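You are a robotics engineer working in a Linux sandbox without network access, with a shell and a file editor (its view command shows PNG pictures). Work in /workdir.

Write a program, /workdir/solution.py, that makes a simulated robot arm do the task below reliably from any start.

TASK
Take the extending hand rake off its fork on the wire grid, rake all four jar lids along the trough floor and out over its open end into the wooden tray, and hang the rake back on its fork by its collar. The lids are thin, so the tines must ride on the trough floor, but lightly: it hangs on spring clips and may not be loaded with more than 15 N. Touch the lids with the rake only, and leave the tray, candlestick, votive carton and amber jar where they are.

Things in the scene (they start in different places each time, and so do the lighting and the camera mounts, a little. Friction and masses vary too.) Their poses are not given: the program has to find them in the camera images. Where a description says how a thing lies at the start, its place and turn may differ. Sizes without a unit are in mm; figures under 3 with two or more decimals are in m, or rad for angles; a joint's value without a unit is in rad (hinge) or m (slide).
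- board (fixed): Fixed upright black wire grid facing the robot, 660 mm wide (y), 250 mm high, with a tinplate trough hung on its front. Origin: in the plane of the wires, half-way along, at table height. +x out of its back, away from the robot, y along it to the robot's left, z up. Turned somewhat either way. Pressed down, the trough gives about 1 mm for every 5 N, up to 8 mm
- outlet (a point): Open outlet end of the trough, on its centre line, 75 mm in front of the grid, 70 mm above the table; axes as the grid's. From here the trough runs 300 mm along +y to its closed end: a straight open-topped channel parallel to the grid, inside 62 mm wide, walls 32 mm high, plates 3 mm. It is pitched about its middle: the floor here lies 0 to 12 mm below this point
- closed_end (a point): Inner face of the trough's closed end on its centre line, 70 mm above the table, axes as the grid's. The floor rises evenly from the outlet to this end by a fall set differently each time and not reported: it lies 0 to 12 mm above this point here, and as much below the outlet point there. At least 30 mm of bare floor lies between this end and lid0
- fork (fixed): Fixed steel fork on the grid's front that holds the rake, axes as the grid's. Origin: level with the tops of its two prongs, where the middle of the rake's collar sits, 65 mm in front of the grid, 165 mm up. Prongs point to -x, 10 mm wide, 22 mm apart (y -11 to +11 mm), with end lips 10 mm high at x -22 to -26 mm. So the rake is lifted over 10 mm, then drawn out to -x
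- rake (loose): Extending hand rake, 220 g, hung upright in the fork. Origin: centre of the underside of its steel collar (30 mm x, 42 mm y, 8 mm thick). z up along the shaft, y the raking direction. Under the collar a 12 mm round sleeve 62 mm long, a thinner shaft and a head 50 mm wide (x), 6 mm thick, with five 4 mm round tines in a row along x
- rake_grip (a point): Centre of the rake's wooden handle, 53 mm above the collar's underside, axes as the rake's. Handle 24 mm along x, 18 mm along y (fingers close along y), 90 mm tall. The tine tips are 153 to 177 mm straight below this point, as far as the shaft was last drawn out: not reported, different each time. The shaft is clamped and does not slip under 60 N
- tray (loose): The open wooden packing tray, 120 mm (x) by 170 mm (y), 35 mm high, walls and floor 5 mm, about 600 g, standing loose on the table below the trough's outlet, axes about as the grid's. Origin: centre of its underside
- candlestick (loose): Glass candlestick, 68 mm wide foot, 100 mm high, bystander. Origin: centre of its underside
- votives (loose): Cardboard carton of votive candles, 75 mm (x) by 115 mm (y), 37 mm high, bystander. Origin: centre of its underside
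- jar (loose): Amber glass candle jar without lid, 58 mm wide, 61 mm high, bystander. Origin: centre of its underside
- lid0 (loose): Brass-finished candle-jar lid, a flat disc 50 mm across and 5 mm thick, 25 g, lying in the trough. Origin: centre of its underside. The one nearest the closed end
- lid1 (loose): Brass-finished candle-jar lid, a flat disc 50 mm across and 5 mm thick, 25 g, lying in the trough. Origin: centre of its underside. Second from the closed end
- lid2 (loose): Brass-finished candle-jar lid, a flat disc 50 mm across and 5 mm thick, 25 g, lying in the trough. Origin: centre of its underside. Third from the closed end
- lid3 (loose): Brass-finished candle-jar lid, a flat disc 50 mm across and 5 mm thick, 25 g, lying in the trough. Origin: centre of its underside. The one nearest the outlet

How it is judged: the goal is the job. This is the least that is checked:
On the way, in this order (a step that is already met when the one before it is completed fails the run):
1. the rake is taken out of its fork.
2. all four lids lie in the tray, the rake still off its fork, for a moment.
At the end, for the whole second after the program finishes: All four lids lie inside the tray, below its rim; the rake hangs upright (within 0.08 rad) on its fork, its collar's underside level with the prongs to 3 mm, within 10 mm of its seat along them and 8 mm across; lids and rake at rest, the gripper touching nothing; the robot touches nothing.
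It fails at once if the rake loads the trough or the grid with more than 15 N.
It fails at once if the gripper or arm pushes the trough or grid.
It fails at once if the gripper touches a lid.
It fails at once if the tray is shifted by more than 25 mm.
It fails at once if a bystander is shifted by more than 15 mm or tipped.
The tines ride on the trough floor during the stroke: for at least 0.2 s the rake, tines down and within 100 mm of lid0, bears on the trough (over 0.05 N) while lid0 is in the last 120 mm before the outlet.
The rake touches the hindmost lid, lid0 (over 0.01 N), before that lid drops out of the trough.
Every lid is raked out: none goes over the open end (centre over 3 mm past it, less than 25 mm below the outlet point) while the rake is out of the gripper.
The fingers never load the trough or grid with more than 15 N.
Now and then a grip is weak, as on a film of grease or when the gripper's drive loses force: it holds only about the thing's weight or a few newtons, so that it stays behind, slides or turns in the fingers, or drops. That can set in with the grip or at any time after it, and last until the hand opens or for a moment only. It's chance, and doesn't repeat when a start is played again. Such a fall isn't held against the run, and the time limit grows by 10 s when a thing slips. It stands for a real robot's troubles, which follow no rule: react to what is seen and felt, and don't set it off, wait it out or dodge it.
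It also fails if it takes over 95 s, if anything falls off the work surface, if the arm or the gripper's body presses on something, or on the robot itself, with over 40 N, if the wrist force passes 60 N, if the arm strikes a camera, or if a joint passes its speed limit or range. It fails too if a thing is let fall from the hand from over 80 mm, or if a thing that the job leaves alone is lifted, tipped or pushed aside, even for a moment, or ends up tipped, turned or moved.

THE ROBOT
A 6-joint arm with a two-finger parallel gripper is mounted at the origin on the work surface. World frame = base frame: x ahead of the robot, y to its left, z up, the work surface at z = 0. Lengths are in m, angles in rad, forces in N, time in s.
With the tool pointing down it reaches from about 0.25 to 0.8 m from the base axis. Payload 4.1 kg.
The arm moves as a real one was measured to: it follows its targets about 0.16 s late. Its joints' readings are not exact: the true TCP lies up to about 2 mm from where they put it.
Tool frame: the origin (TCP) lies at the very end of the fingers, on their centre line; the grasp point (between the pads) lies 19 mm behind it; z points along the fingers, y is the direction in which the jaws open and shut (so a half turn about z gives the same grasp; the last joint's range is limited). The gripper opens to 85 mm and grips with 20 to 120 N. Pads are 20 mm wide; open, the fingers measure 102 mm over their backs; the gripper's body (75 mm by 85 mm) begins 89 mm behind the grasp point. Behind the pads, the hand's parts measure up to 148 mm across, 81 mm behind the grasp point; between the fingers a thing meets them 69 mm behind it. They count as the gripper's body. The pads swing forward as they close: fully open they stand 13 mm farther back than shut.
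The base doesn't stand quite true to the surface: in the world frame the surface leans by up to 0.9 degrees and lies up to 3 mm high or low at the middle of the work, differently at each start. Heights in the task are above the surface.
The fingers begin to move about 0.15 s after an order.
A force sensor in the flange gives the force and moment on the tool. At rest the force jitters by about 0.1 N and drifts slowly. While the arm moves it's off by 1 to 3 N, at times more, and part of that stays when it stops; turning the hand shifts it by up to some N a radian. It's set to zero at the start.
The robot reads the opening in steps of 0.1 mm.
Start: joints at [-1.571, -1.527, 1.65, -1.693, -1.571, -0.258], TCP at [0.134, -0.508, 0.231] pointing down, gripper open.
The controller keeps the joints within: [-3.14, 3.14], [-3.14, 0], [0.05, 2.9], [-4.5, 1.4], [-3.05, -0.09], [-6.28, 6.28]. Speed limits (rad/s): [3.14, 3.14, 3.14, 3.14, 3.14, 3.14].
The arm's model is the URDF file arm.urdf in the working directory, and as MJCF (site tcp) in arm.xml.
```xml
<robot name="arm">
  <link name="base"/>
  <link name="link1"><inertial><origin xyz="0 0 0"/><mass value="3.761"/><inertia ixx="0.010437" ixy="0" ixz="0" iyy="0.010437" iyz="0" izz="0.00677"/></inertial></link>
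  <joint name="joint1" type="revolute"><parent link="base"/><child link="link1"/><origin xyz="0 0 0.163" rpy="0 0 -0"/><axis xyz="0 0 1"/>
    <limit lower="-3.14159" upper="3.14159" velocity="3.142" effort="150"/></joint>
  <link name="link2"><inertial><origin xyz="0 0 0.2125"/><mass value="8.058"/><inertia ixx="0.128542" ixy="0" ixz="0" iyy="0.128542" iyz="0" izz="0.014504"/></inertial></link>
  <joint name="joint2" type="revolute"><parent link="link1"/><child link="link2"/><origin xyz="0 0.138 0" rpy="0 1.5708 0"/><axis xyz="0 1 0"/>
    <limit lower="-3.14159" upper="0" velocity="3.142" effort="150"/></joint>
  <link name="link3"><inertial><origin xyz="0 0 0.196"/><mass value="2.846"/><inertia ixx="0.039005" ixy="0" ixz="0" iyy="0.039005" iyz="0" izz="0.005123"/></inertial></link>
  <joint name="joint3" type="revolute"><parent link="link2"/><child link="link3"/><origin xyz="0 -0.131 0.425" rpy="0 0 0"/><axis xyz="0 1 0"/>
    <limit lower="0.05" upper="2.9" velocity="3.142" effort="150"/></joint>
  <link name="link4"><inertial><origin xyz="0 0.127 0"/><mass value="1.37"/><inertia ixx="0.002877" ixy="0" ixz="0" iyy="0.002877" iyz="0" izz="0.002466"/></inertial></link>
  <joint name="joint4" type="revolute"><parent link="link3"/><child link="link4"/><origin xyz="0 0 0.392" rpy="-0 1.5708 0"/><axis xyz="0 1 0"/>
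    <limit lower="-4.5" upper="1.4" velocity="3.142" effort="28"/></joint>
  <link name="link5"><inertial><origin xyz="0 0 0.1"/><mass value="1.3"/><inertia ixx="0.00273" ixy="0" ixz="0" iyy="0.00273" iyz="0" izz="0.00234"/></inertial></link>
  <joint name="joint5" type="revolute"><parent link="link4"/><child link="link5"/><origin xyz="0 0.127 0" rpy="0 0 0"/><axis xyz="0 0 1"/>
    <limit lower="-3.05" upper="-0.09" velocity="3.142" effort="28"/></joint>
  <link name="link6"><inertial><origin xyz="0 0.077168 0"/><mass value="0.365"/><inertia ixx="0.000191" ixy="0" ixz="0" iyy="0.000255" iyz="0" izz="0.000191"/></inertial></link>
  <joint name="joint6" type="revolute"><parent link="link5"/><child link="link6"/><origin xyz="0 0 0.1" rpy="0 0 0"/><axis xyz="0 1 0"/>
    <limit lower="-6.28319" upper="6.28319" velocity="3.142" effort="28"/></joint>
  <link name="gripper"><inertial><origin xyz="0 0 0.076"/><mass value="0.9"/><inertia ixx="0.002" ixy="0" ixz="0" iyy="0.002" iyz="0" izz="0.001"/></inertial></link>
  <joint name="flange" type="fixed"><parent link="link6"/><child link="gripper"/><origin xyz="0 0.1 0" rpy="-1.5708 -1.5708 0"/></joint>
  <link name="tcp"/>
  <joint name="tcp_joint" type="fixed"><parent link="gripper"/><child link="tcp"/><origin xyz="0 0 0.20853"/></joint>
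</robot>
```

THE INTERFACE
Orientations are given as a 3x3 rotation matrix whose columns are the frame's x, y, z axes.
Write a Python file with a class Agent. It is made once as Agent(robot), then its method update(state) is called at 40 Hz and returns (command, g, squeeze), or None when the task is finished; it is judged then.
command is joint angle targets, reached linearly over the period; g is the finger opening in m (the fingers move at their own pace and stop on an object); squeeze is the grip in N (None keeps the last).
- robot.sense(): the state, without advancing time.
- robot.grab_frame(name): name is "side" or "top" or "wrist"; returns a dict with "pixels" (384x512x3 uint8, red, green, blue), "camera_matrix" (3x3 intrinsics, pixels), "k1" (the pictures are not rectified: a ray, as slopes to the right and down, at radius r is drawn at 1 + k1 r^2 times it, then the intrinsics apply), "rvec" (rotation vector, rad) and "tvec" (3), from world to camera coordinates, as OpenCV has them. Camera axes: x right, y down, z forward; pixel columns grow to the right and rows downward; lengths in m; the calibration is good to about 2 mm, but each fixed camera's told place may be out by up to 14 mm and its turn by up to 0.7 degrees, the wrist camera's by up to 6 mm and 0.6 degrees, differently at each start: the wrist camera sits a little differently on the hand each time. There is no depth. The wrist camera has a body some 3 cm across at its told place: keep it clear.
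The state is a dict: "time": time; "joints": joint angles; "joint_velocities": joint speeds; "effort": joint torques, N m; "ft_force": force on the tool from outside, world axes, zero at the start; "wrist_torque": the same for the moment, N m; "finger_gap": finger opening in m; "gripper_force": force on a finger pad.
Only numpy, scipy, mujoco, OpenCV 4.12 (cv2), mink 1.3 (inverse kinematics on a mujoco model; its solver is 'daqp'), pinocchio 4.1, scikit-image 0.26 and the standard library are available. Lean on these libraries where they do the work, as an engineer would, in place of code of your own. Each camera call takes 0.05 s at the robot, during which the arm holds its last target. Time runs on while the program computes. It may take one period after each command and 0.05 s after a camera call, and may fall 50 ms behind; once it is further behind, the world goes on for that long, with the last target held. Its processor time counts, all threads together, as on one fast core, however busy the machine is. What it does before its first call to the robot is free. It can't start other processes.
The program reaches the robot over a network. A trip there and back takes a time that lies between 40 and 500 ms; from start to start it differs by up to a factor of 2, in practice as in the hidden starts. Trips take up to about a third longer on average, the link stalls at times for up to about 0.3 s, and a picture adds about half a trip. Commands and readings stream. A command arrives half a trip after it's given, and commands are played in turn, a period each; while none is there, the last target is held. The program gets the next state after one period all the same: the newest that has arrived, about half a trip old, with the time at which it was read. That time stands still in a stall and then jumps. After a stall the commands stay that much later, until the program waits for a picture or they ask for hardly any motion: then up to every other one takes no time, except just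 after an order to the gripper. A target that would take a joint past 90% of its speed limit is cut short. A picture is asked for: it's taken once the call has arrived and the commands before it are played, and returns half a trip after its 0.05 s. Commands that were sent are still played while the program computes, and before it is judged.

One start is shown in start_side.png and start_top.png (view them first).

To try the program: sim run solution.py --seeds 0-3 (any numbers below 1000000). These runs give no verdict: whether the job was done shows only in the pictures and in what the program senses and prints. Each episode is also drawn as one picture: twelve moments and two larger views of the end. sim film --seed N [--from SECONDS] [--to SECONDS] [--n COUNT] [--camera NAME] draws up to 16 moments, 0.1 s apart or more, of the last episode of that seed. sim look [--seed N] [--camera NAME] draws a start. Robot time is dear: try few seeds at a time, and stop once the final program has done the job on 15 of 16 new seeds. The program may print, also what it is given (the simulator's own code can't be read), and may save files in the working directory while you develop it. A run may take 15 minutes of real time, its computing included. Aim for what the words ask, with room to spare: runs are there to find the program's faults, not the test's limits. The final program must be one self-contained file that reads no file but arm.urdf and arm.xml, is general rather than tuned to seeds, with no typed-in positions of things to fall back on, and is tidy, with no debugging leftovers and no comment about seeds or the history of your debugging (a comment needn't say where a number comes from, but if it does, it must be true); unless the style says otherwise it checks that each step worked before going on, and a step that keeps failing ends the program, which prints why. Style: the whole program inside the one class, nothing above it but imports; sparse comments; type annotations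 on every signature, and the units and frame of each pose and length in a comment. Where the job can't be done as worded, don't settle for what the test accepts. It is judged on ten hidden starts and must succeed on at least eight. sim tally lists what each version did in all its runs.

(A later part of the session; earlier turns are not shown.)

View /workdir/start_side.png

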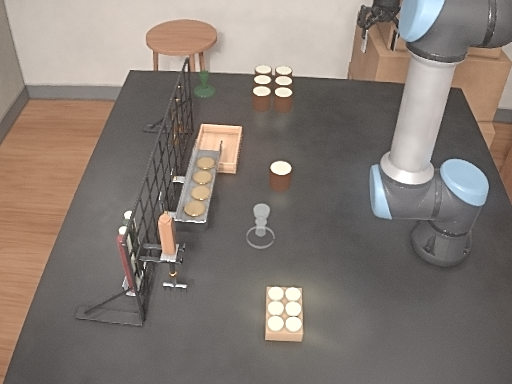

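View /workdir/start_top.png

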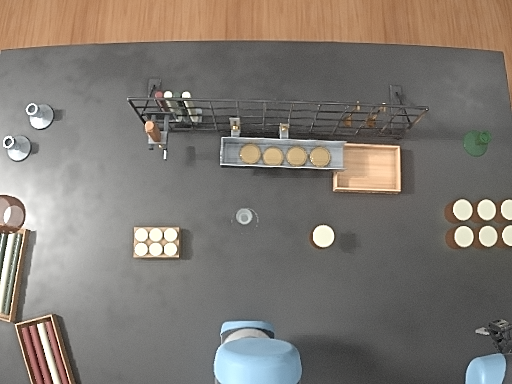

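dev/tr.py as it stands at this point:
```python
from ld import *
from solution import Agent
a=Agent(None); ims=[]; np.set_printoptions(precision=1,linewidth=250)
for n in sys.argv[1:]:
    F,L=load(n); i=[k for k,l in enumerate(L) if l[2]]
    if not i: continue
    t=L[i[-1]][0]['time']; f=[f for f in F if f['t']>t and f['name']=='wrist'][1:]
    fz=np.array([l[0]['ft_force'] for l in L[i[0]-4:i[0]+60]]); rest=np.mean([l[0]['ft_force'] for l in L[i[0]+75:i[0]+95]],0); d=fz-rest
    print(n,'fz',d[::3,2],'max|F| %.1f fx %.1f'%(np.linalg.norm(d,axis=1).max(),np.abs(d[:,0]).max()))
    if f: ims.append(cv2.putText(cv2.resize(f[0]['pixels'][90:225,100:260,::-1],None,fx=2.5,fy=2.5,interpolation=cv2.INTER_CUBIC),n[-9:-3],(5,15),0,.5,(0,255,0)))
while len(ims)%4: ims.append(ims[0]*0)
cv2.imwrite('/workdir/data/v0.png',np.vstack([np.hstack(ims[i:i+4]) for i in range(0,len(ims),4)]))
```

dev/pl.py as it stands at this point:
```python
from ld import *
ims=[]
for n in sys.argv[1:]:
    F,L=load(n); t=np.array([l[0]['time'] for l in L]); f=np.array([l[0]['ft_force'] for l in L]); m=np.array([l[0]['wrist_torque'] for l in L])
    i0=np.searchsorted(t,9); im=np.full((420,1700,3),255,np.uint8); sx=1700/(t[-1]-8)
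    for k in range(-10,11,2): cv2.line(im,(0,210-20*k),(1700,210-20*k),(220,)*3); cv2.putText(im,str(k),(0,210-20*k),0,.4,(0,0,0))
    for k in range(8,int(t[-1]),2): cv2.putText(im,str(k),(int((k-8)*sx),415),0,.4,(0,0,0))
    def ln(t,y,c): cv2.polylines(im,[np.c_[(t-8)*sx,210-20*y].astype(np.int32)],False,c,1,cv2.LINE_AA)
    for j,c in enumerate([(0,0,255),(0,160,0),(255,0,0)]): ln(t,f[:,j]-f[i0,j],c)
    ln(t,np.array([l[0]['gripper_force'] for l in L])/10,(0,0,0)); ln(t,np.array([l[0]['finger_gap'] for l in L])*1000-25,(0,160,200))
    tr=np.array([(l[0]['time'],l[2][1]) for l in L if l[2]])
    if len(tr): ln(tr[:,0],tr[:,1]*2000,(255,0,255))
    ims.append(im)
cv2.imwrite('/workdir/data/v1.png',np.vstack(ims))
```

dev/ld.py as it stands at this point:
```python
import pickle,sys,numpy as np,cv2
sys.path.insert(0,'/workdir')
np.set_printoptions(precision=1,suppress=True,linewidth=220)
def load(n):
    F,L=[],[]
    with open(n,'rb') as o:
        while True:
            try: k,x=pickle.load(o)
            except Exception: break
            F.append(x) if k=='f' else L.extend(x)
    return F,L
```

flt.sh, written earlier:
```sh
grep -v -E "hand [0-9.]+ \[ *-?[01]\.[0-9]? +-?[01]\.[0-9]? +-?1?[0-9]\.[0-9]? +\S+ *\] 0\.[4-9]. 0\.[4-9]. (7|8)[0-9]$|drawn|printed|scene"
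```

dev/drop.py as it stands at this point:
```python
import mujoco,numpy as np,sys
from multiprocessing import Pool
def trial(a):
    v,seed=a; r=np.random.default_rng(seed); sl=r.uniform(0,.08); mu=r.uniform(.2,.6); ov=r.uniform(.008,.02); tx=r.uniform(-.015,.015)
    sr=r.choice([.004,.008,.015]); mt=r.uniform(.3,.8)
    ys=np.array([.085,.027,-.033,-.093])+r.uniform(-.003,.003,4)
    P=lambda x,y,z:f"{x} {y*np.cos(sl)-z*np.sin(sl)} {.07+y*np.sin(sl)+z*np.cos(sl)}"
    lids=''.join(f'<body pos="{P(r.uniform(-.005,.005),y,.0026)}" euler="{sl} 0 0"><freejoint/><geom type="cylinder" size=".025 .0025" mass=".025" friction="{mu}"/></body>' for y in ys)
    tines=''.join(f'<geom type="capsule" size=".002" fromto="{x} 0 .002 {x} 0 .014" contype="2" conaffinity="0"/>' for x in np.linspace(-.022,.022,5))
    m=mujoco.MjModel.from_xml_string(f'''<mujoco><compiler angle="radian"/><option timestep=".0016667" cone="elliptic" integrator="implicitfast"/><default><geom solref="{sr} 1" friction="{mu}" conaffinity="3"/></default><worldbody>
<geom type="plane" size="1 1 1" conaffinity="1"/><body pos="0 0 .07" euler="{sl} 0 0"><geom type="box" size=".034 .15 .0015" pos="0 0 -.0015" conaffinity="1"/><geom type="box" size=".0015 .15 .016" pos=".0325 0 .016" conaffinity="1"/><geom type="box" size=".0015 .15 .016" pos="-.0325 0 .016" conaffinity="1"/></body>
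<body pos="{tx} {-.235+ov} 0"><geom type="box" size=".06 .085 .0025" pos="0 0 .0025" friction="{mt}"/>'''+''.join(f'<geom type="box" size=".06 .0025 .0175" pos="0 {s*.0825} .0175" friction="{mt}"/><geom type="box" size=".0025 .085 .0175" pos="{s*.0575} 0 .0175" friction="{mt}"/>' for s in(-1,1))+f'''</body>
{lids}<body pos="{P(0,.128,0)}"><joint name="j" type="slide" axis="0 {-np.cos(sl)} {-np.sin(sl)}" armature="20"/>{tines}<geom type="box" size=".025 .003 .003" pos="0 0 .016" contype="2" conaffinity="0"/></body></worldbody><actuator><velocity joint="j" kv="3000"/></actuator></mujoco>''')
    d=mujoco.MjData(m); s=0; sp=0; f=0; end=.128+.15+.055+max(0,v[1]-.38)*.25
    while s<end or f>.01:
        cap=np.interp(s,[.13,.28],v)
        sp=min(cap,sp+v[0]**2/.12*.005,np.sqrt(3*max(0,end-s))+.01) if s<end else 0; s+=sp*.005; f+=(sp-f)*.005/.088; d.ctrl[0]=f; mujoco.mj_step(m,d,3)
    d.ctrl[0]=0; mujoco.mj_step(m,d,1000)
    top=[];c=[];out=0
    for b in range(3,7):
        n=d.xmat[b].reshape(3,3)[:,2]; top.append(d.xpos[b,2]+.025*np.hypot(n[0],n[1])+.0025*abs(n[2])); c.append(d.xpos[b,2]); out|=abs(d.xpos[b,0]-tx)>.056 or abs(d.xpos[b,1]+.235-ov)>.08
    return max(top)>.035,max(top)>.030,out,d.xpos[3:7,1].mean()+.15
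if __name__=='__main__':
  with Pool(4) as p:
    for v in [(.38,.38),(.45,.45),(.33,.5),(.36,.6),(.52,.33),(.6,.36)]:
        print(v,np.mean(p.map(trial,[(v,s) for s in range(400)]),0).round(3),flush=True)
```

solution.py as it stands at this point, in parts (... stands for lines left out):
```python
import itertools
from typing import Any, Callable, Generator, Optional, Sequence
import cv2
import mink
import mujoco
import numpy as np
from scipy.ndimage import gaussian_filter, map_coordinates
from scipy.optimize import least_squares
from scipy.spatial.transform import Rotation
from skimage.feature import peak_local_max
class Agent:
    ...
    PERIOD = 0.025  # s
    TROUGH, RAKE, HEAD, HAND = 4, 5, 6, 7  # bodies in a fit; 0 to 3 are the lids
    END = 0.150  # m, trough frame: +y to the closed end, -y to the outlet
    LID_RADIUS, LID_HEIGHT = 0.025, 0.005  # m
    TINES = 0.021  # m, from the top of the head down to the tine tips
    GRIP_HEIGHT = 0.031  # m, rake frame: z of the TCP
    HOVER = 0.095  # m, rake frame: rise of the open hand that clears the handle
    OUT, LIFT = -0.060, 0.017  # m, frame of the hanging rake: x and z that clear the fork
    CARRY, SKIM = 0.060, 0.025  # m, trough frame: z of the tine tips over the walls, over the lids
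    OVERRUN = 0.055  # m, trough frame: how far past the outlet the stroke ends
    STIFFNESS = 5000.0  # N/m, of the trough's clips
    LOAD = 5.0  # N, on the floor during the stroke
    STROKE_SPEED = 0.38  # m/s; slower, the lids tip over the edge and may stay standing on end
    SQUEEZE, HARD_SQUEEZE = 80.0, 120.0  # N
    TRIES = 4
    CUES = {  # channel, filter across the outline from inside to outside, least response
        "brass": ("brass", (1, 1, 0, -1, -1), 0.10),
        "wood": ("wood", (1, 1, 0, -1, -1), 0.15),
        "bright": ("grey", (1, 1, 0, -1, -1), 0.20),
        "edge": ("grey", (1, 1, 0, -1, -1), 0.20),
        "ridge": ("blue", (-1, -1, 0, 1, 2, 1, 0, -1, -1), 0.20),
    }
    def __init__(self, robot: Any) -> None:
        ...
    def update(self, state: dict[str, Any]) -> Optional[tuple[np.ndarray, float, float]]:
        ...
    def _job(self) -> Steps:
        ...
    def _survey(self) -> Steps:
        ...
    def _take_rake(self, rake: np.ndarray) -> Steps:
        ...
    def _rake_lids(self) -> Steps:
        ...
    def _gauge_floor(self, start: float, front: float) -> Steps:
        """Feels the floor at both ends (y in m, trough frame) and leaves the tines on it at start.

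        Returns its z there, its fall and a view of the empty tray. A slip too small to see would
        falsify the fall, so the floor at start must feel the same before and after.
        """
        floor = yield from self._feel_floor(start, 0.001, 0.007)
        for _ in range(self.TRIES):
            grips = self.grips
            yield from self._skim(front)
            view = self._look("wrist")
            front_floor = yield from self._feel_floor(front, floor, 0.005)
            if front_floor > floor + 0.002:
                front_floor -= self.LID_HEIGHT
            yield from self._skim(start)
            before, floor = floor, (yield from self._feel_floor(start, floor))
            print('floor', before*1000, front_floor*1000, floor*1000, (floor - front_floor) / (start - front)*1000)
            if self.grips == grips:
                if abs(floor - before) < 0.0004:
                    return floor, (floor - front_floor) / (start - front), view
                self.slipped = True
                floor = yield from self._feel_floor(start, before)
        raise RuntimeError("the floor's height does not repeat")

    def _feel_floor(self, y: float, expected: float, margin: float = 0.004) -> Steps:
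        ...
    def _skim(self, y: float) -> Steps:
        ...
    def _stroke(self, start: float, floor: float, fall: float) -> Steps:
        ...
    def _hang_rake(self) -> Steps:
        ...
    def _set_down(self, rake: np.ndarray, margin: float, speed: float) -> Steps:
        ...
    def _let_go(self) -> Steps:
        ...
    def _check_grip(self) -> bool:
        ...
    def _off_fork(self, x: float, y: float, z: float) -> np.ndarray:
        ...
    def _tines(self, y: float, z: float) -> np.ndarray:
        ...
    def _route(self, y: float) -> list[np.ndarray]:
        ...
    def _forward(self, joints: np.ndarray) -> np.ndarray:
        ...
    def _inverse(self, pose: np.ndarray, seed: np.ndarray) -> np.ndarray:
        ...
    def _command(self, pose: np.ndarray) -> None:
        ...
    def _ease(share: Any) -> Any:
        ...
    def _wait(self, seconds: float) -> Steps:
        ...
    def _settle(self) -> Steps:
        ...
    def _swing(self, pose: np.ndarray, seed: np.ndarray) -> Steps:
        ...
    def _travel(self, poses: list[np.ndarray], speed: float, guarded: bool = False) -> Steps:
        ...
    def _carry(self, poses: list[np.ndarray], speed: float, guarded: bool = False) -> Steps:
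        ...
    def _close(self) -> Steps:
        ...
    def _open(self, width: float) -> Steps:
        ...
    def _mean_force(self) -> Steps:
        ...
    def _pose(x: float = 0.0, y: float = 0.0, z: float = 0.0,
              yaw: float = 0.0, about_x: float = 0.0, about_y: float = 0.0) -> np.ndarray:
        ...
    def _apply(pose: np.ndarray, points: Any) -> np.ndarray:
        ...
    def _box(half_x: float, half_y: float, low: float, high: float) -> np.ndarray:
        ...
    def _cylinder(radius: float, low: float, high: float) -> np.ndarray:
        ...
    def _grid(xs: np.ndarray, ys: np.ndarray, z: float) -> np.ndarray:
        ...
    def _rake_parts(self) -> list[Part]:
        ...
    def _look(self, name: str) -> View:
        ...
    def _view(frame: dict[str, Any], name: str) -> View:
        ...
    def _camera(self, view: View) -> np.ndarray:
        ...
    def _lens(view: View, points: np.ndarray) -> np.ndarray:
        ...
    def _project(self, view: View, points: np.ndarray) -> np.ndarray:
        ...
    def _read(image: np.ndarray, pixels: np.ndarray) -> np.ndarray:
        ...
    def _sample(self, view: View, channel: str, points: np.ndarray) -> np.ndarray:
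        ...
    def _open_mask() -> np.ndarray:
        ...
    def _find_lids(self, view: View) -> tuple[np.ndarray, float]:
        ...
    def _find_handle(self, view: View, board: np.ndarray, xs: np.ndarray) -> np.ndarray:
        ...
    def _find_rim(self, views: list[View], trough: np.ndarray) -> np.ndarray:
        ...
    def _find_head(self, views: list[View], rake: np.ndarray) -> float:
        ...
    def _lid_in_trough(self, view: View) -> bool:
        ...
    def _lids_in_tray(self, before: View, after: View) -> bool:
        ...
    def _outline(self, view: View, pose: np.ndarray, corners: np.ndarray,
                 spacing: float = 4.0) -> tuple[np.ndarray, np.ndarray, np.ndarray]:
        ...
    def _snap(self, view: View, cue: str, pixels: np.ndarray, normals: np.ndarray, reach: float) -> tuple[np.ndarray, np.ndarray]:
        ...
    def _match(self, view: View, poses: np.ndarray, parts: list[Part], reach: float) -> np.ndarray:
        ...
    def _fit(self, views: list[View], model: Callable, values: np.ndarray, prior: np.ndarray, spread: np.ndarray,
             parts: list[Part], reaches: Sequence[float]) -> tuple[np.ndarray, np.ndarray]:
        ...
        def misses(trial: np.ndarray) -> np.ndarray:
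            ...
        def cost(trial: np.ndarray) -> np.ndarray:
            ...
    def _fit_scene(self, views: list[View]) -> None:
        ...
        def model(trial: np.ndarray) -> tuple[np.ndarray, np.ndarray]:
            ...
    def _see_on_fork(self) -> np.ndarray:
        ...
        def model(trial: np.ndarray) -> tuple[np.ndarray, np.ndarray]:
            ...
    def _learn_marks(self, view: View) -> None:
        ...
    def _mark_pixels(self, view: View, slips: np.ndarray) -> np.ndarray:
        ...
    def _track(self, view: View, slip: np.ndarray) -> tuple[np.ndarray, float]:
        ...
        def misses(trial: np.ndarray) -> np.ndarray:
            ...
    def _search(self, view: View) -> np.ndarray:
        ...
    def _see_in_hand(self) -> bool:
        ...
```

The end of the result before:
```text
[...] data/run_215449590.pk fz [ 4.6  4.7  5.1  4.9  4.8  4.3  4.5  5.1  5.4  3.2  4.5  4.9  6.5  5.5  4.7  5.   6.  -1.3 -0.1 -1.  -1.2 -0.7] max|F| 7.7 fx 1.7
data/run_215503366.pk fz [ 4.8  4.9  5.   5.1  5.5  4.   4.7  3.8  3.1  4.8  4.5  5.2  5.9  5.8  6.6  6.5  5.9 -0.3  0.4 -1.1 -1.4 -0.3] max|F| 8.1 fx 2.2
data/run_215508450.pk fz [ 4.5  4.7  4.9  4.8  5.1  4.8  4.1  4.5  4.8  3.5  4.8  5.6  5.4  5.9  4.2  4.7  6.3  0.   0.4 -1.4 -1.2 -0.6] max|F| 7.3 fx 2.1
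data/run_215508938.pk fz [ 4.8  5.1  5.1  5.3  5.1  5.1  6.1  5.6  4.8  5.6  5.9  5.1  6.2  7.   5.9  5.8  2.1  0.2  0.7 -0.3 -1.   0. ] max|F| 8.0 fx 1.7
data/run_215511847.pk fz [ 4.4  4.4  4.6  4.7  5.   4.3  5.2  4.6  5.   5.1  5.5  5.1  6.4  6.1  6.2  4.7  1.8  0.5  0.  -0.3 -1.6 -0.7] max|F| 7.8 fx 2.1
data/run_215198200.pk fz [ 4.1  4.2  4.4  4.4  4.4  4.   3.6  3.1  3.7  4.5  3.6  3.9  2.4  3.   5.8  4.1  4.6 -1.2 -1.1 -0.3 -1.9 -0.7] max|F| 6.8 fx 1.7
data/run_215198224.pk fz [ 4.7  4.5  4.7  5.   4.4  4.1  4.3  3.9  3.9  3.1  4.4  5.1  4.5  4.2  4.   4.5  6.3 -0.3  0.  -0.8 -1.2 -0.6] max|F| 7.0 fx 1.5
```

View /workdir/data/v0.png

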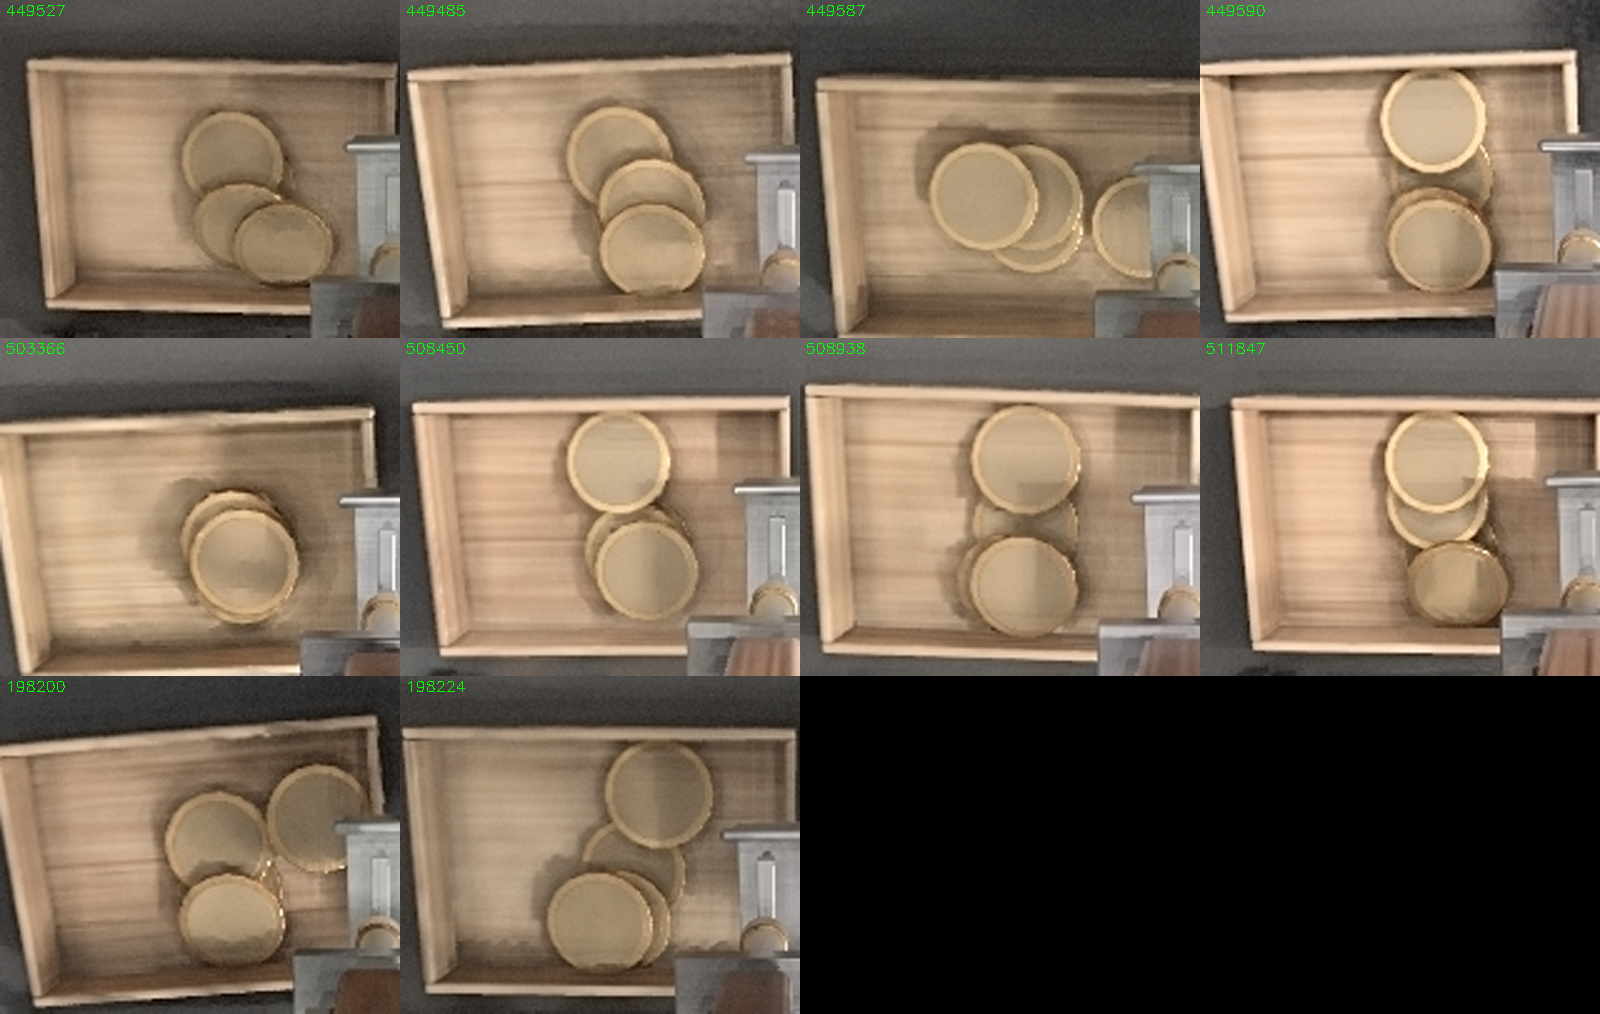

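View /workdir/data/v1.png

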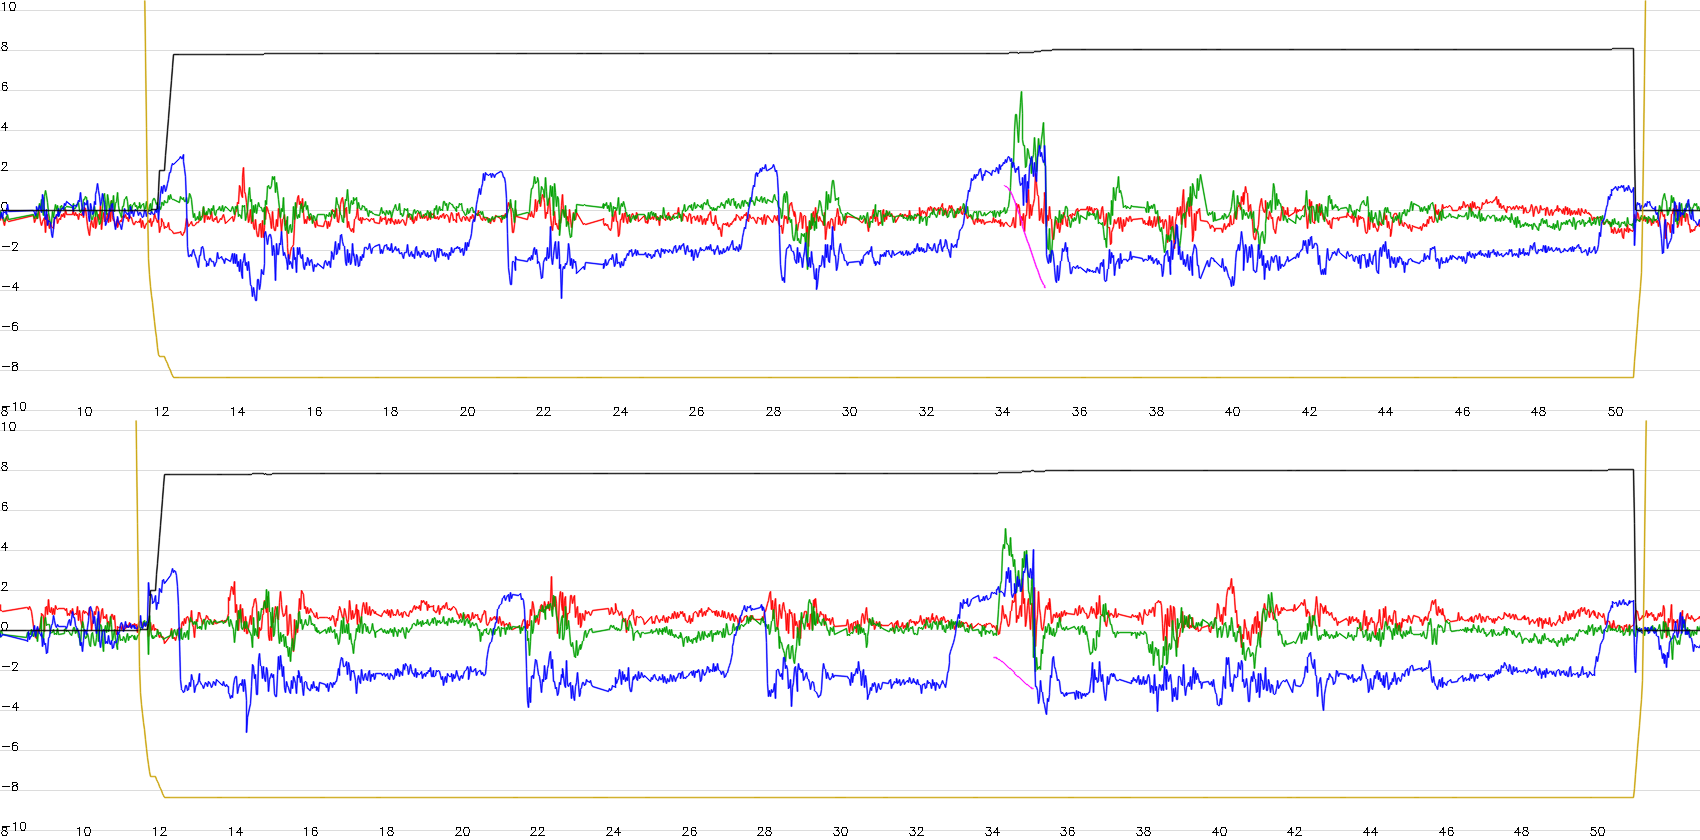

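```bash
cd /workdir; sed -i 's/abs(floor - before) < 0.0004/abs(floor - before) < 0.0006/' solution.py
cat > dev/inj.sh <<'E'
# seed  time  ticks(0 = until the hand opens)  opening
cd /workdir; cat solution.py dev/wrap.txt > dev/inj_$1.py; cat >> dev/inj_$1.py <<X
_B2=Agent
class Agent(_B2):
    n=0; over=False
    def update(self, st):
        r=super().update(st)
        if r is None or self.over or st['time']<$2 or (self.n==0 and not self.gripping): return r
        if self.n==0: print('INJECT',st['time'])
        self.n+=1
        if ($3 and self.n>$3) or not self.gripping: self.over=True; return r
        return r[0],$4,r[2]
X
sim run dev/inj_$1.py --seeds $1 > data/inj_$1.log
E
bash dev/inj.sh 22 12.0 0 0.0185 & bash dev/inj.sh 23 14.6 3 0.0185 & bash dev/inj.sh 24 22.8 0 0.0185 & bash dev/inj.sh 25 41.0 3 0.0185 & wait; cat data/inj_2[2-5].log | bash dev/flt.sh
```

```text
seed 22: ran (73.77 s, 1.04 s of it while the program computed)
  peaks (forces smoothed over 0.04 s; joint_speed as a share of its limit): {'wrist_N': 5.11, 'joint_speed': 0.61}
    data/run_215602205.pk
    INJECT 12.675
      hand 14.0 [ -0.2 -16.3  -1.8  -0.4] 0.21 0.74 0
      hand 14.0 [ -0.1 -16.4  -1.3  -0.5] 0.75 0.75 0
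      hand 15.3 [ -0.2 -16.5  -2.4  -0.4] 0.72 0.72 0
    The grip on the rake is not sound; taking it again.
    touch 39.9167 -0.6250000000000155 4.0293852214525385
    touch 46.6417 -2.0191229557095123 3.7708026790305693
    touch 52.4417 -0.5441229557095072 3.6304491604574016
    floor 0.18087704429049214 -1.2649624199033984 0.18196687638197317 5.455631951451077
    tray 3.343017748656643 0.0
    hung [ 0.1 -0.8  0. ] [ 5.2 -4. ]
    Done: the lids are in the tray and the rake hangs on its fork.
1 run
seed 23: ran (66.53 s, 0.54 s of it while the program computed)
  peaks (forces smoothed over 0.04 s; joint_speed as a share of its limit): {'wrist_N': 6.21, 'joint_speed': 0.6}
    data/run_215602083.pk
      hand 13.3 [ 0.  -0.   0.2 -0. ] 0.97 0.97 9
    The grip on the rake is not sound; taking it again.
      hand 19.1 [ 0.1  0.1  1.2 -0.1] 0.86 0.86 15
    INJECT 19.1167
    The grip on the rake is not sound; taking it again.
    touch 33.1333 -0.3250000000000156 3.863104641217779
    touch 39.6583 -1.1523790717564644 3.8904316833406085
    touch 45.45 -0.2773790717564591 4.255158058504877
    floor 0.4476209282435402 -0.37429273508834254 0.5736525399445163 3.574207247711206
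    tray 3.332831832298762 0.0
    hung [ 0.  -0.7 -0.2] [ 5.8 -0.9]
    Done: the lids are in the tray and the rake hangs on its fork.
1 run
seed 24: ran (75.03 s, 1.68 s of it while the program computed)
  peaks (forces smoothed over 0.04 s; joint_speed as a share of its limit): {'wrist_N': 5.49, 'joint_speed': 0.6}
    data/run_215602030.pk
    touch 21.5917 0.19999999999998427 3.838158094883598
    INJECT 22.8167
      hand 23.7 [  0.  -21.1 -11.  -18.2] 0.29 0.51 1
      hand 23.7 [ -0.7 -19.2 -15.9 -18.4] 0.54 0.54 1
      hand 25.5 [ -0.1 -19.6 -19.1 -13.1] 0.54 0.54 0
    touch 30.5917 -9.043425781839199 1.2621423467850805
      hand 30.6 [  3.   -6.5  42.4 -13.6] 0.32 0.54 1
    The grip is weak or has slipped; renewing it while the rake stands on its tines.
      hand 33.8 [ 0.8  3.9  0.9 -1. ] 0.62 0.68 78
      hand 34.7 [ 0.8  3.8  0.8 -1.1] 0.71 0.71 78
      hand 35.4 [ 1.2  3.3  6.8 -1.1] 0.68 0.68 78
    touch 36.7583 4.392631618976698 3.5657370826898203
      hand 36.8 [ 1.2  3.5  6.9 -1.3] 0.66 0.66 79
      hand 38.9 [ 1.3  2.9  8.9 -0.9] 0.70 0.70 79
      hand 38.9 [ 1.3  2.9  8.1 -1.1] 0.68 0.68 79
      hand 40.2 [ 0.9  3.7  4.5 -0.8] 0.75 0.75 79
    touch 42.2167 1.4426316189767043 4.0471565747701055
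      hand 42.2 [ 1.1  3.4  6.2 -1.2] 0.73 0.73 79
    floor 0.9676316189767038 0.1057790355146618 2.252062933930725 8.14264488807111
      hand 44.4 [ 1.   3.4  1.9 -2.3] 0.65 0.65 79
      hand 44.4 [ 0.9  3.7  0.4 -2.5] 0.65 0.65 79
      hand 45.9 [ 0.9  3.7  0.9 -2.2] 0.72 0.72 79
    touch 49.225 -0.3979370660692791 3.935029452571981
      hand 49.2 [ 1.2  3.3  3.8 -1.9] 0.70 0.70 80
      hand 51.6 [ 1.1  3.4  7.  -1.1] 0.72 0.72 79
      hand 51.6 [ 1.2  3.1  8.1 -1.2] 0.71 0.71 79
      hand 52.9 [ 1.2  3.2  8.6 -1.3] 0.71 0.71 79
    touch 55.3083 1.452062933930726 3.9884025767102926
      hand 55.3 [ 1.3  3.   9.5 -1.1] 0.72 0.72 79
    floor 2.252062933930725 0.3890688244451171 2.2497434492727844 7.059090707150993
      hand 57.8 [ 1.   3.1  2.6 -7.5] 0.59 0.59 79
      hand 59.2 [ 0.8  3.5  0.4 -5.9] 0.65 0.65 79
      hand 61.5 [ 1.4  2.7  9.6 -4.3] 0.68 0.68 79
    tray 3.701562004454065 0.0
      hand 63.5 [ 1.3  2.9  9.7 -3.9] 0.72 0.72 79
      hand 64.8 [ 1.4  2.6  8.2 -4.3] 0.63 0.63 79
      hand 66.8 [ 1.3  2.9 10.2 -3.6] 0.76 0.76 79
      hand 67.9 [ 1.3  2.8  9.3 -3.4] 0.81 0.81 79
    hung [-0.2 -1.1  0.3] [1.3 3.4]
    Done: the lids are in the tray and the rake hangs on its fork.
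1 run
seed 25: ran (57.03 s, 0.98 s of it while the program computed)
  peaks (forces smoothed over 0.04 s; joint_speed as a share of its limit): {'wrist_N': 4.73, 'joint_speed': 0.6}
    data/run_215602166.pk
    touch 21.4917 -0.5500000000000156 4.280376183818758
    touch 28.3833 -2.5689247632362684 4.075226586309605
    touch 34.125 -0.41892476323626326 4.401782893543034
    floor 0.30607523676373605 -1.7538794459743472 0.46143181547234363 8.357143393551791
    tray 8.215960134267059 0.0
    INJECT 41.0
      hand 42.2 [ -0.3 -11.3  -8.5  -3. ] 0.34 0.67 117
      hand 43.8 [ -0.1 -11.8  -7.6  -2.2] 0.68 0.68 117
      hand 45.8 [ -0.3 -11.4  -9.5  -1.8] 0.66 0.66 117
      hand 46.7 [ -0.4 -11.   -9.8  -1.9] 0.69 0.69 117
    hung [-0.2 -1.2 -0.2] [ 0.6 -0.6]
    Done: the lids are in the tray and the rake hangs on its fork.
1 run
```

```bash
cd /workdir; python3 dev/tr.py data/run_215602{205,083,030,166}.pk;  python3 dev/pl.py data/run_215602{083,030}.pk
```

View /workdir/data/v0.png

View /workdir/data/v1.png

```text
data/run_215602205.pk fz [ 4.4  4.8  4.8  4.8  5.3  3.9  5.2  5.3  4.6  5.1  5.8  2.9  5.5  4.7  6.5  5.3  1.4 -0.   0.1 -0.1 -1.3 -0.5] max|F| 8.3 fx 1.8
data/run_215602083.pk fz [ 4.3  4.2  4.4  4.3  4.8  4.   3.7  4.5  4.5  5.3  5.1  5.5  5.1  5.9  6.8  5.2  3.1 -0.8 -1.1 -1.3 -1.4  0. ] max|F| 7.2 fx 2.1
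data/run_215602030.pk fz [ 4.5  4.6  5.   5.   5.   5.1  4.6  5.   5.6  4.4  4.8  4.7  5.3  5.3  4.5  4.6  4.4 -1.4 -0.5 -0.  -1.3 -0.5] max|F| 8.4 fx 2.3
data/run_215602166.pk fz [ 4.9  5.   5.1  5.4  4.7  5.   4.1  3.1  5.1  3.3  3.4  5.1  6.   4.9  5.2  5.2  0.7  0.2 -0.8 -0.1 -0.8 -0.3] max|F| 7.9 fx 2.2
```

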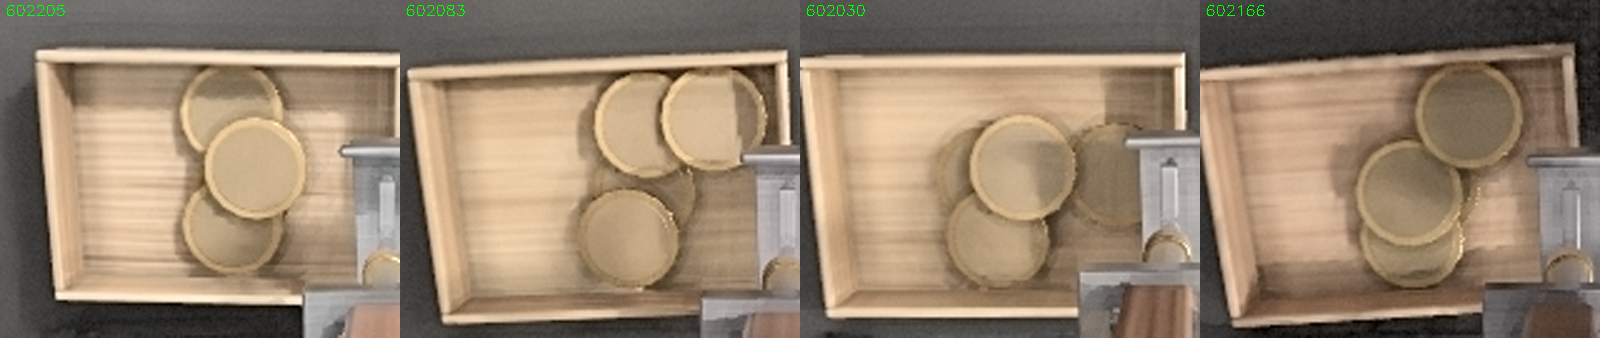

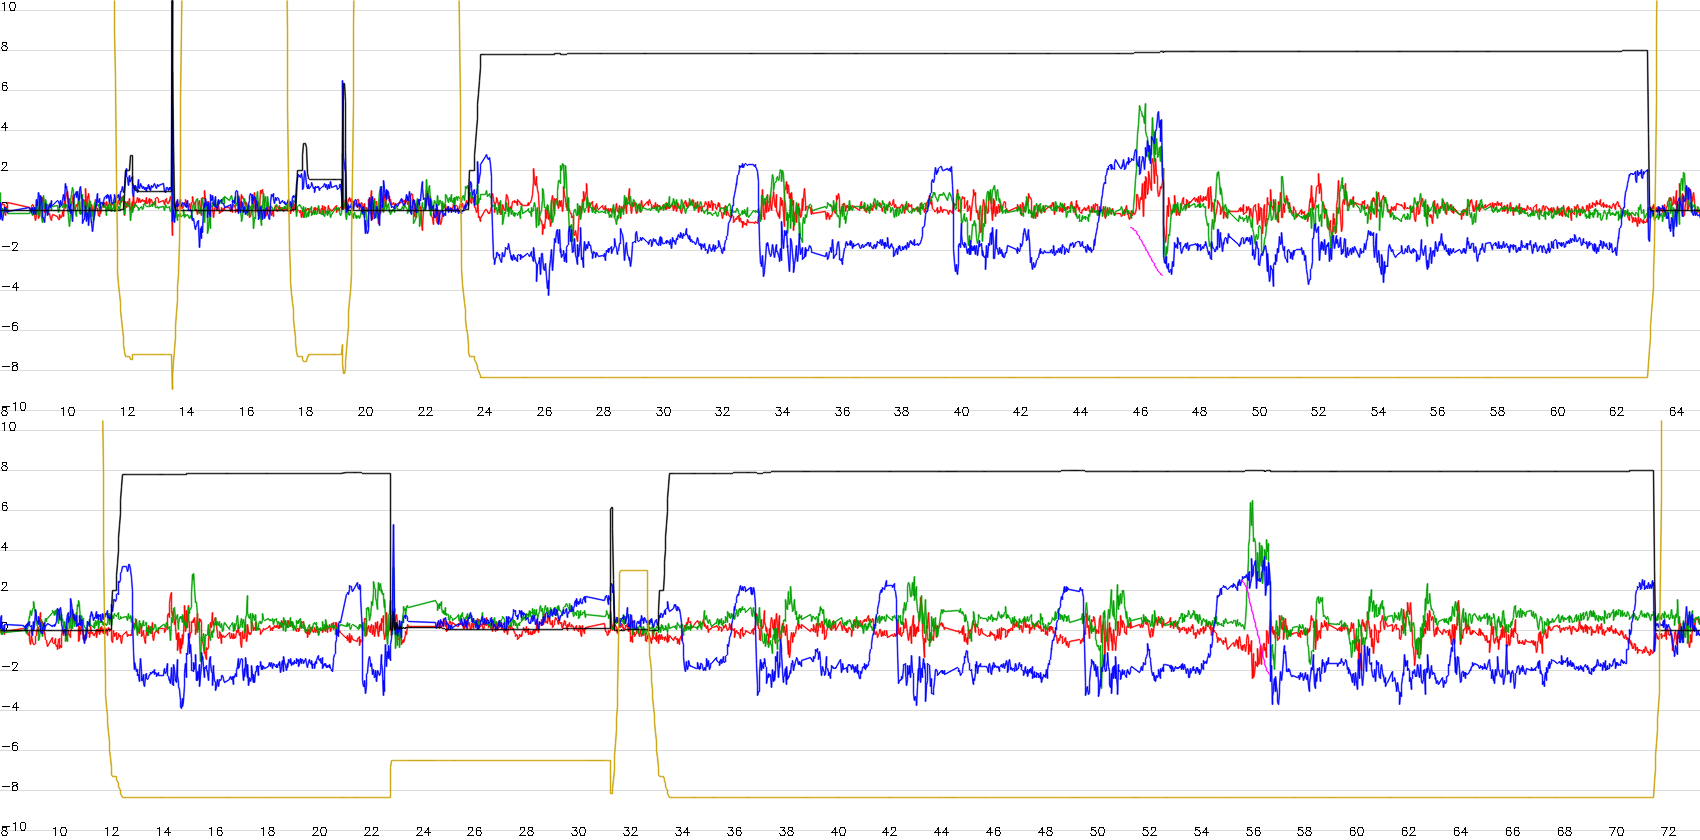

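```bash
cd /workdir; cat > dev/ct.py <<'E'
from ld import *
from solution import Agent
import io,contextlib
for n in sys.argv[1:]:
    F,L=load(n); F=[f for f in F if f['name']=='wrist']; i=[k for k,l in enumerate(L) if l[2]]
    if not i: continue
    a=Agent(None); vs=[a._view(f,'wrist') for f in F]
    with contextlib.redirect_stdout(io.StringIO()): a._fit_scene(vs[:5])
    S=[l[0] for l in L[i[0]:i[-1]+25]]; P=np.array([a._apply(np.linalg.inv(a.trough)@a._forward(s['joints'])@a.held,(0,0,-a.length)) for s in S]); t=np.array([s['time'] for s in S]); f=np.array([s['ft_force'] for s in S])
    rest=f[P[:,1]<-.17,2][:10].mean(); w=(P[:,1]<-.003)&(P[:,1]>-.123); ts=np.interp([.003,.123],-P[:,1][:np.argmin(P[:,1])],t[:np.argmin(P[:,1])])
    a._look=lambda n:vs[5]; a._see_on_fork(); c0=a.count; a._look=lambda n:vs[-1]; a._see_on_fork()
    k=[j for j,g in enumerate(F) if g['t']>t[-25]][2]
    pts=a._apply(a.trough,a._grid(np.linspace(-.015,.015,7),np.arange(-.145,.15,.002),.005)); run=lambda v:max(np.median(a._sample(v,'brass',pts),0)[j:j+11].min() for j in range(135))
    print(n[-9:-3],'%.2fs'%np.diff(ts)[0],f[w,2]-rest,'fork',c0,a.count,'brass %.2f %.2f'%(run(vs[k]),run(vs[2])))
E
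python3 dev/ct.py $(grep -o "data/run.*pk" data/all.log | tail -8) data/run_215198200.pk data/run_215198224.pk data/run_215602{205,083,030,166}.pk data/run_2148{9,46[456][258]}*.pk
```

```text
449527 0.32s [5.4 4.9 4.3 5.  4.5 4.1 5.3 5.5 5.9 5.3 5.5 5.2 5. ] fork 54 52 brass 0.03 0.18
449485 0.32s [6.3 6.9 7.1 6.5 6.2 7.1 5.4 5.9 6.1 5.7 4.2 4.9] fork 49 47 brass 0.01 0.18
449587 0.32s [4.8 3.8 3.4 4.5 4.4 4.9 5.3 5.8 5.4 5.3 5.2 5.3 3.8] fork 70 61 brass 0.03 0.18
449590 0.32s [5.3 5.3 7.2 6.6 6.  6.2 7.  6.  5.3 5.1 5.7 5.6] fork 52 50 brass -0.01 0.18
503366 0.32s [5.7 5.2 4.8 6.4 5.4 6.2 6.3 6.3 7.5 7.1 7.5 7.4] fork 57 54 brass 0.00 0.18
508450 0.32s [5.9 6.2 5.7 5.7 6.2 6.1 6.2 6.4 6.3 4.5 5.2 5.8 5.1] fork 57 51 brass 0.02 0.18
508938 0.32s [5.8 5.2 5.3 5.6 6.2 6.2 6.4 7.1 6.3 6.  5.9 6.4 6.1] fork 52 58 brass 0.00 0.18
511847 0.32s [5.4 4.9 5.5 6.7 6.2 5.8 6.4 7.3 6.1 6.5 5.7 6.5 4.9] fork 56 58 brass 0.01 0.19
198200 0.32s [4.7 3.9 2.9 3.1 4.5 3.9 3.7 4.4 5.1 6.5 5.  4.9 4.9] fork 65 66 brass 0.02 0.18
198224 0.32s [5.7 6.  6.  5.1 5.5 5.7 4.8 4.9 5.4 4.6 5.2 5.8] fork 60 52 brass 0.01 0.17
602205 0.32s [3.4 4.7 5.  6.  6.9 5.7 5.1 6.2 6.8 7.  6.1 6.5 5.8] fork 48 48 brass -0.00 0.18
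602083 0.32s [6.5 6.4 6.4 6.2 6.3 6.8 7.  7.5 7.6 7.8 7.  7.4] fork 55 50 brass -0.01 0.19
602030 0.32s [5.5 5.7 5.8 6.  6.  6.5 6.  6.7 4.7 5.2 6.2 5.3 5.3] fork 58 66 brass 0.01 0.19
602166 0.32s [4.5 5.3 5.8 6.3 6.3 6.2 6.6 5.1 6.  5.5 5.5 6.1 5.4] fork 57 56 brass -0.01 0.18
890533 0.32s [5.1 5.8 6.1 7.6 6.7 6.4 6.6 6.9 6.  7.5 7.5 7.2 6.8] fork 50 44 brass -0.01 0.19
892085 0.32s [4.9 5.4 5.2 6.2 6.1 5.5 6.1 6.8 6.5 5.9 5.2 5.4] fork 46 45 brass 0.02 0.18
894886 0.32s [4.3 5.3 5.3 5.5 4.8 6.  5.8 5.2 5.7 5.5 5.7 5.6] fork 55 52 brass 0.00 0.19
896428 0.32s [5.5 6.1 5.8 6.6 6.7 5.6 5.4 4.8 5.8 5.2 4.9 5.8] fork 56 55 brass 0.01 0.18
846480 0.32s [5.8 5.5 5.6 5.4 6.5 5.3 5.1 5.8 6.3 5.8 5.3 5.1 4.9] fork 51 44 brass -0.01 0.18
846528 0.32s [2.7 2.9 3.6 5.5 4.5 5.5 4.7 4.8 5.4 5.2 5.9 5.1 5.5] fork 53 47 brass 0.03 0.19
846650 0.32s [4.5 5.5 5.1 5.8 7.3 6.8 7.  7.  5.9 6.2 6.8 7.2 6.4] fork 50 51 brass -0.01 0.19
```

```bash
cd /workdir; cat > dev/flick.py <<'E'
import mujoco,numpy as np,itertools
for cone,imp,sr,mt in [('elliptic',10,.004,.3),('elliptic',10,.01,.3),('elliptic',1,.01,.3),('pyramidal',1,.01,.3),('elliptic',10,.02,.3),('elliptic',10,.01,1.)]:
  for v in (.035,.38):
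    tines=''.join(f'<geom type="capsule" size=".002" fromto="{x} 0 .002 {x} 0 .014"/>' for x in np.linspace(-.022,.022,5))
    m=mujoco.MjModel.from_xml_string(f'''<mujoco><option timestep=".0016667" cone="{cone}" impratio="{imp}" integrator="implicitfast" gravity="0 0 0"/><default><geom solref="{sr} 1" friction=".35"/></default><worldbody>
<body><joint type="slide" axis="0 0 1" stiffness="5000" damping="40"/><geom type="box" size=".034 .5 .0015" pos="0 0 -.0015" mass="{mt}"/></body>
<body pos="0 0 -.001"><joint name="j" type="slide" axis="0 1 0" armature="20"/><inertial pos="0 0 0" mass="1" diaginertia="1 1 1"/><body><joint type="slide" axis="0 0 1" stiffness="40000" damping="100"/><inertial pos="0 0 0" mass=".22" diaginertia=".001 .001 .001"/>{tines}<site name="s"/></body></body></worldbody><actuator><velocity joint="j" kv="3000"/></actuator><sensor><force site="s"/></sensor></mujoco>''')
    d=mujoco.MjData(m); mujoco.mj_step(m,d,300); d.ctrl[0]=v; mujoco.mj_step(m,d,150); C=[];W=[]
    for k in range(200):
        mujoco.mj_step(m,d); f=np.zeros(6); t=0
        for c in range(d.ncon): mujoco.mj_contactForce(m,d,c,f); t+=f[0]
        C.append(t); W.append(d.sensordata[2])
    C=np.array(C); print(cone,imp,sr,mt,v,'duty %.2f mean %.1f max %.1f wrist sd %.2f'%((C>.05).mean(),C.mean(),C.max(),np.std(W)))
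E
python3 dev/flick.py
```

```text
elliptic 10 0.004 0.3 0.035 duty 0.80 mean 4.3 max 6.0 wrist sd 1.35
elliptic 10 0.004 0.3 0.38 duty 0.34 mean 4.7 max 14.1 wrist sd 3.17
elliptic 10 0.01 0.3 0.035 duty 0.93 mean 4.1 max 5.1 wrist sd 1.62
elliptic 10 0.01 0.3 0.38 duty 0.60 mean 4.4 max 8.2 wrist sd 2.76
elliptic 1 0.01 0.3 0.035 duty 0.93 mean 4.1 max 5.1 wrist sd 1.61
elliptic 1 0.01 0.3 0.38 duty 0.60 mean 4.4 max 8.2 wrist sd 2.75
pyramidal 1 0.01 0.3 0.035 duty 0.92 mean 4.1 max 5.2 wrist sd 1.62
pyramidal 1 0.01 0.3 0.38 duty 0.60 mean 4.5 max 8.3 wrist sd 2.78
elliptic 10 0.02 0.3 0.035 duty 0.96 mean 3.8 max 4.8 wrist sd 1.01
elliptic 10 0.02 0.3 0.38 duty 0.77 mean 4.2 max 8.3 wrist sd 3.20
elliptic 10 0.01 1.0 0.035 duty 0.92 mean 4.2 max 6.2 wrist sd 1.83
elliptic 10 0.01 1.0 0.38 duty 0.53 mean 4.4 max 10.8 wrist sd 3.41
```

```bash
cd /workdir; python3 - <<'E'
s=open('dev/drop.py').read()
i=s.index("    d=mujoco.MjData"); j=s.index("    d.ctrl[0]=0;")
s=s[:i]+'''    d=mujoco.MjData(m); s=0; sp=0; f=0; stop,vs,vf=v
    def go(c,n=1):
        nonlocal f
        for _ in range(n): f+=(c-f)*.005/.088; d.ctrl[0]=f; mujoco.mj_step(m,d,3)
    if stop is not None:
        D=.128-stop; go(.06,round(.07/.06/.005)); go(vs,round((D-.07)/vs/.005)); go(0,80); go(-.2,round(D/.2/.005)); go(0,80)
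    end=.128+.15+.055
    while s<end or f>.01:
        sp=min(vf,sp+1.2*.005,np.sqrt(3*max(0,end-s))+.01) if s<end else 0; s+=sp*.005; go(sp)
'''+s[j:]
s=s.replace("[(.38,.38),(.45,.45),(.33,.5),(.36,.6),(.52,.33),(.6,.36)]","[(-.011,.03,.38),(-.011,.02,.38),(-.011,.03,.34),(-.055,.03,.38),(-.055,.02,.38),(-.055,.03,.34),(-.055,.03,.43),(-.1,.03,.38)]")
open('dev/drop2.py','w').write(s)
E
time OMP_NUM_THREADS=1 python3 dev/drop2.py
```

```text
(-0.011, 0.03, 0.38) [ 0.058  0.138  0.    -0.048]
(-0.011, 0.02, 0.38) [ 0.03   0.09   0.    -0.049]
(-0.011, 0.03, 0.34) [ 0.03   0.145  0.    -0.042]
(-0.055, 0.03, 0.38) [ 0.045  0.152  0.    -0.045]
(-0.055, 0.02, 0.38) [ 0.055  0.142  0.    -0.045]
(-0.055, 0.03, 0.34) [ 0.022  0.142  0.    -0.039]
(-0.055, 0.03, 0.43) [ 0.05   0.14   0.    -0.049]
(-0.1, 0.03, 0.38) [ 0.042  0.132  0.    -0.038]

real	8m53.249s
user	34m33.324s
sys	0m0.387s
```

```bash
cd /workdir; python3 - <<'E'
s=open('dev/drop2.py').read()
i=s.index("    if stop is not None"); j=s.index("    end=.128")
s=s[:i]+'''    D=.128-stop
    while s<D: sp=min(vs,sp+1.2*.005,(D-s)/.005+1e-6); s+=sp*.005; go(sp)
    go(0,80); rem=np.sort(d.xpos[3:7,1][d.xpos[3:7,2]>.05]); info=(len(rem),rem[0]+.15 if len(rem) else 0)
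    go(-.2,round(D/.2/.005)); go(0,80); s=sp=0
'''+s[j:]
s=s.replace("d.xpos[3:7,1].mean()+.15","max(top)>.045,*info").replace("[(-.011,.03,.38),(-.011,.02,.38),(-.011,.03,.34),(-.055,.03,.38),(-.055,.02,.38),(-.055,.03,.34),(-.055,.03,.43),(-.1,.03,.38)]","[(-.005,.38,.38),(-.052,.38,.38),(-.052,.38,.34),(-.052,.34,.34),(-.052,.34,.42),(-.102,.38,.38),(-.102,.38,.32)]")
open('dev/drop3.py','w').write(s)
E
time OMP_NUM_THREADS=1 python3 dev/drop3.py
```

```text
(-0.005, 0.38, 0.38) [0.025 0.092 0.    0.012 2.998 0.02 ]
(-0.052, 0.38, 0.38) [0.042 0.125 0.    0.008 1.998 0.022]
(-0.052, 0.38, 0.34) [0.035 0.158 0.    0.01  1.998 0.022]
(-0.052, 0.34, 0.34) [0.02  0.142 0.    0.008 1.998 0.023]
(-0.052, 0.34, 0.42) [0.038 0.07  0.    0.018 1.998 0.023]
(-0.102, 0.38, 0.38) [0.048 0.195 0.    0.02  1.    0.021]
(-0.102, 0.38, 0.32) [0.048 0.212 0.    0.01  1.    0.021]

real	2m33.566s
user	9m56.166s
sys	0m0.362s
```

```bash
cd /workdir; sed -i 's/\[(-.011,.03,.38).*(-.1,.03,.38)\]/[(-.011,.02,.34),(-.011,.02,.31),(-.055,.02,.34),(-.055,.03,.31),(-.055,.02,.28)]/; s/range(400)/range(400,1000)/; s/d.xpos\[3:7,1\].mean()+.15/max(top)>.045/' dev/drop2.py; time OMP_NUM_THREADS=1 python3 dev/drop2.py
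```

```text
(-0.011, 0.02, 0.34) [0.017 0.087 0.    0.005]
(-0.011, 0.02, 0.31) [0.015 0.095 0.    0.007]
(-0.055, 0.02, 0.34) [0.017 0.122 0.    0.01 ]
(-0.055, 0.03, 0.31) [0.043 0.145 0.    0.012]
(-0.055, 0.02, 0.28) [0.06  0.147 0.    0.008]

real	9m8.926s
user	35m38.353s
sys	0m0.330s
```

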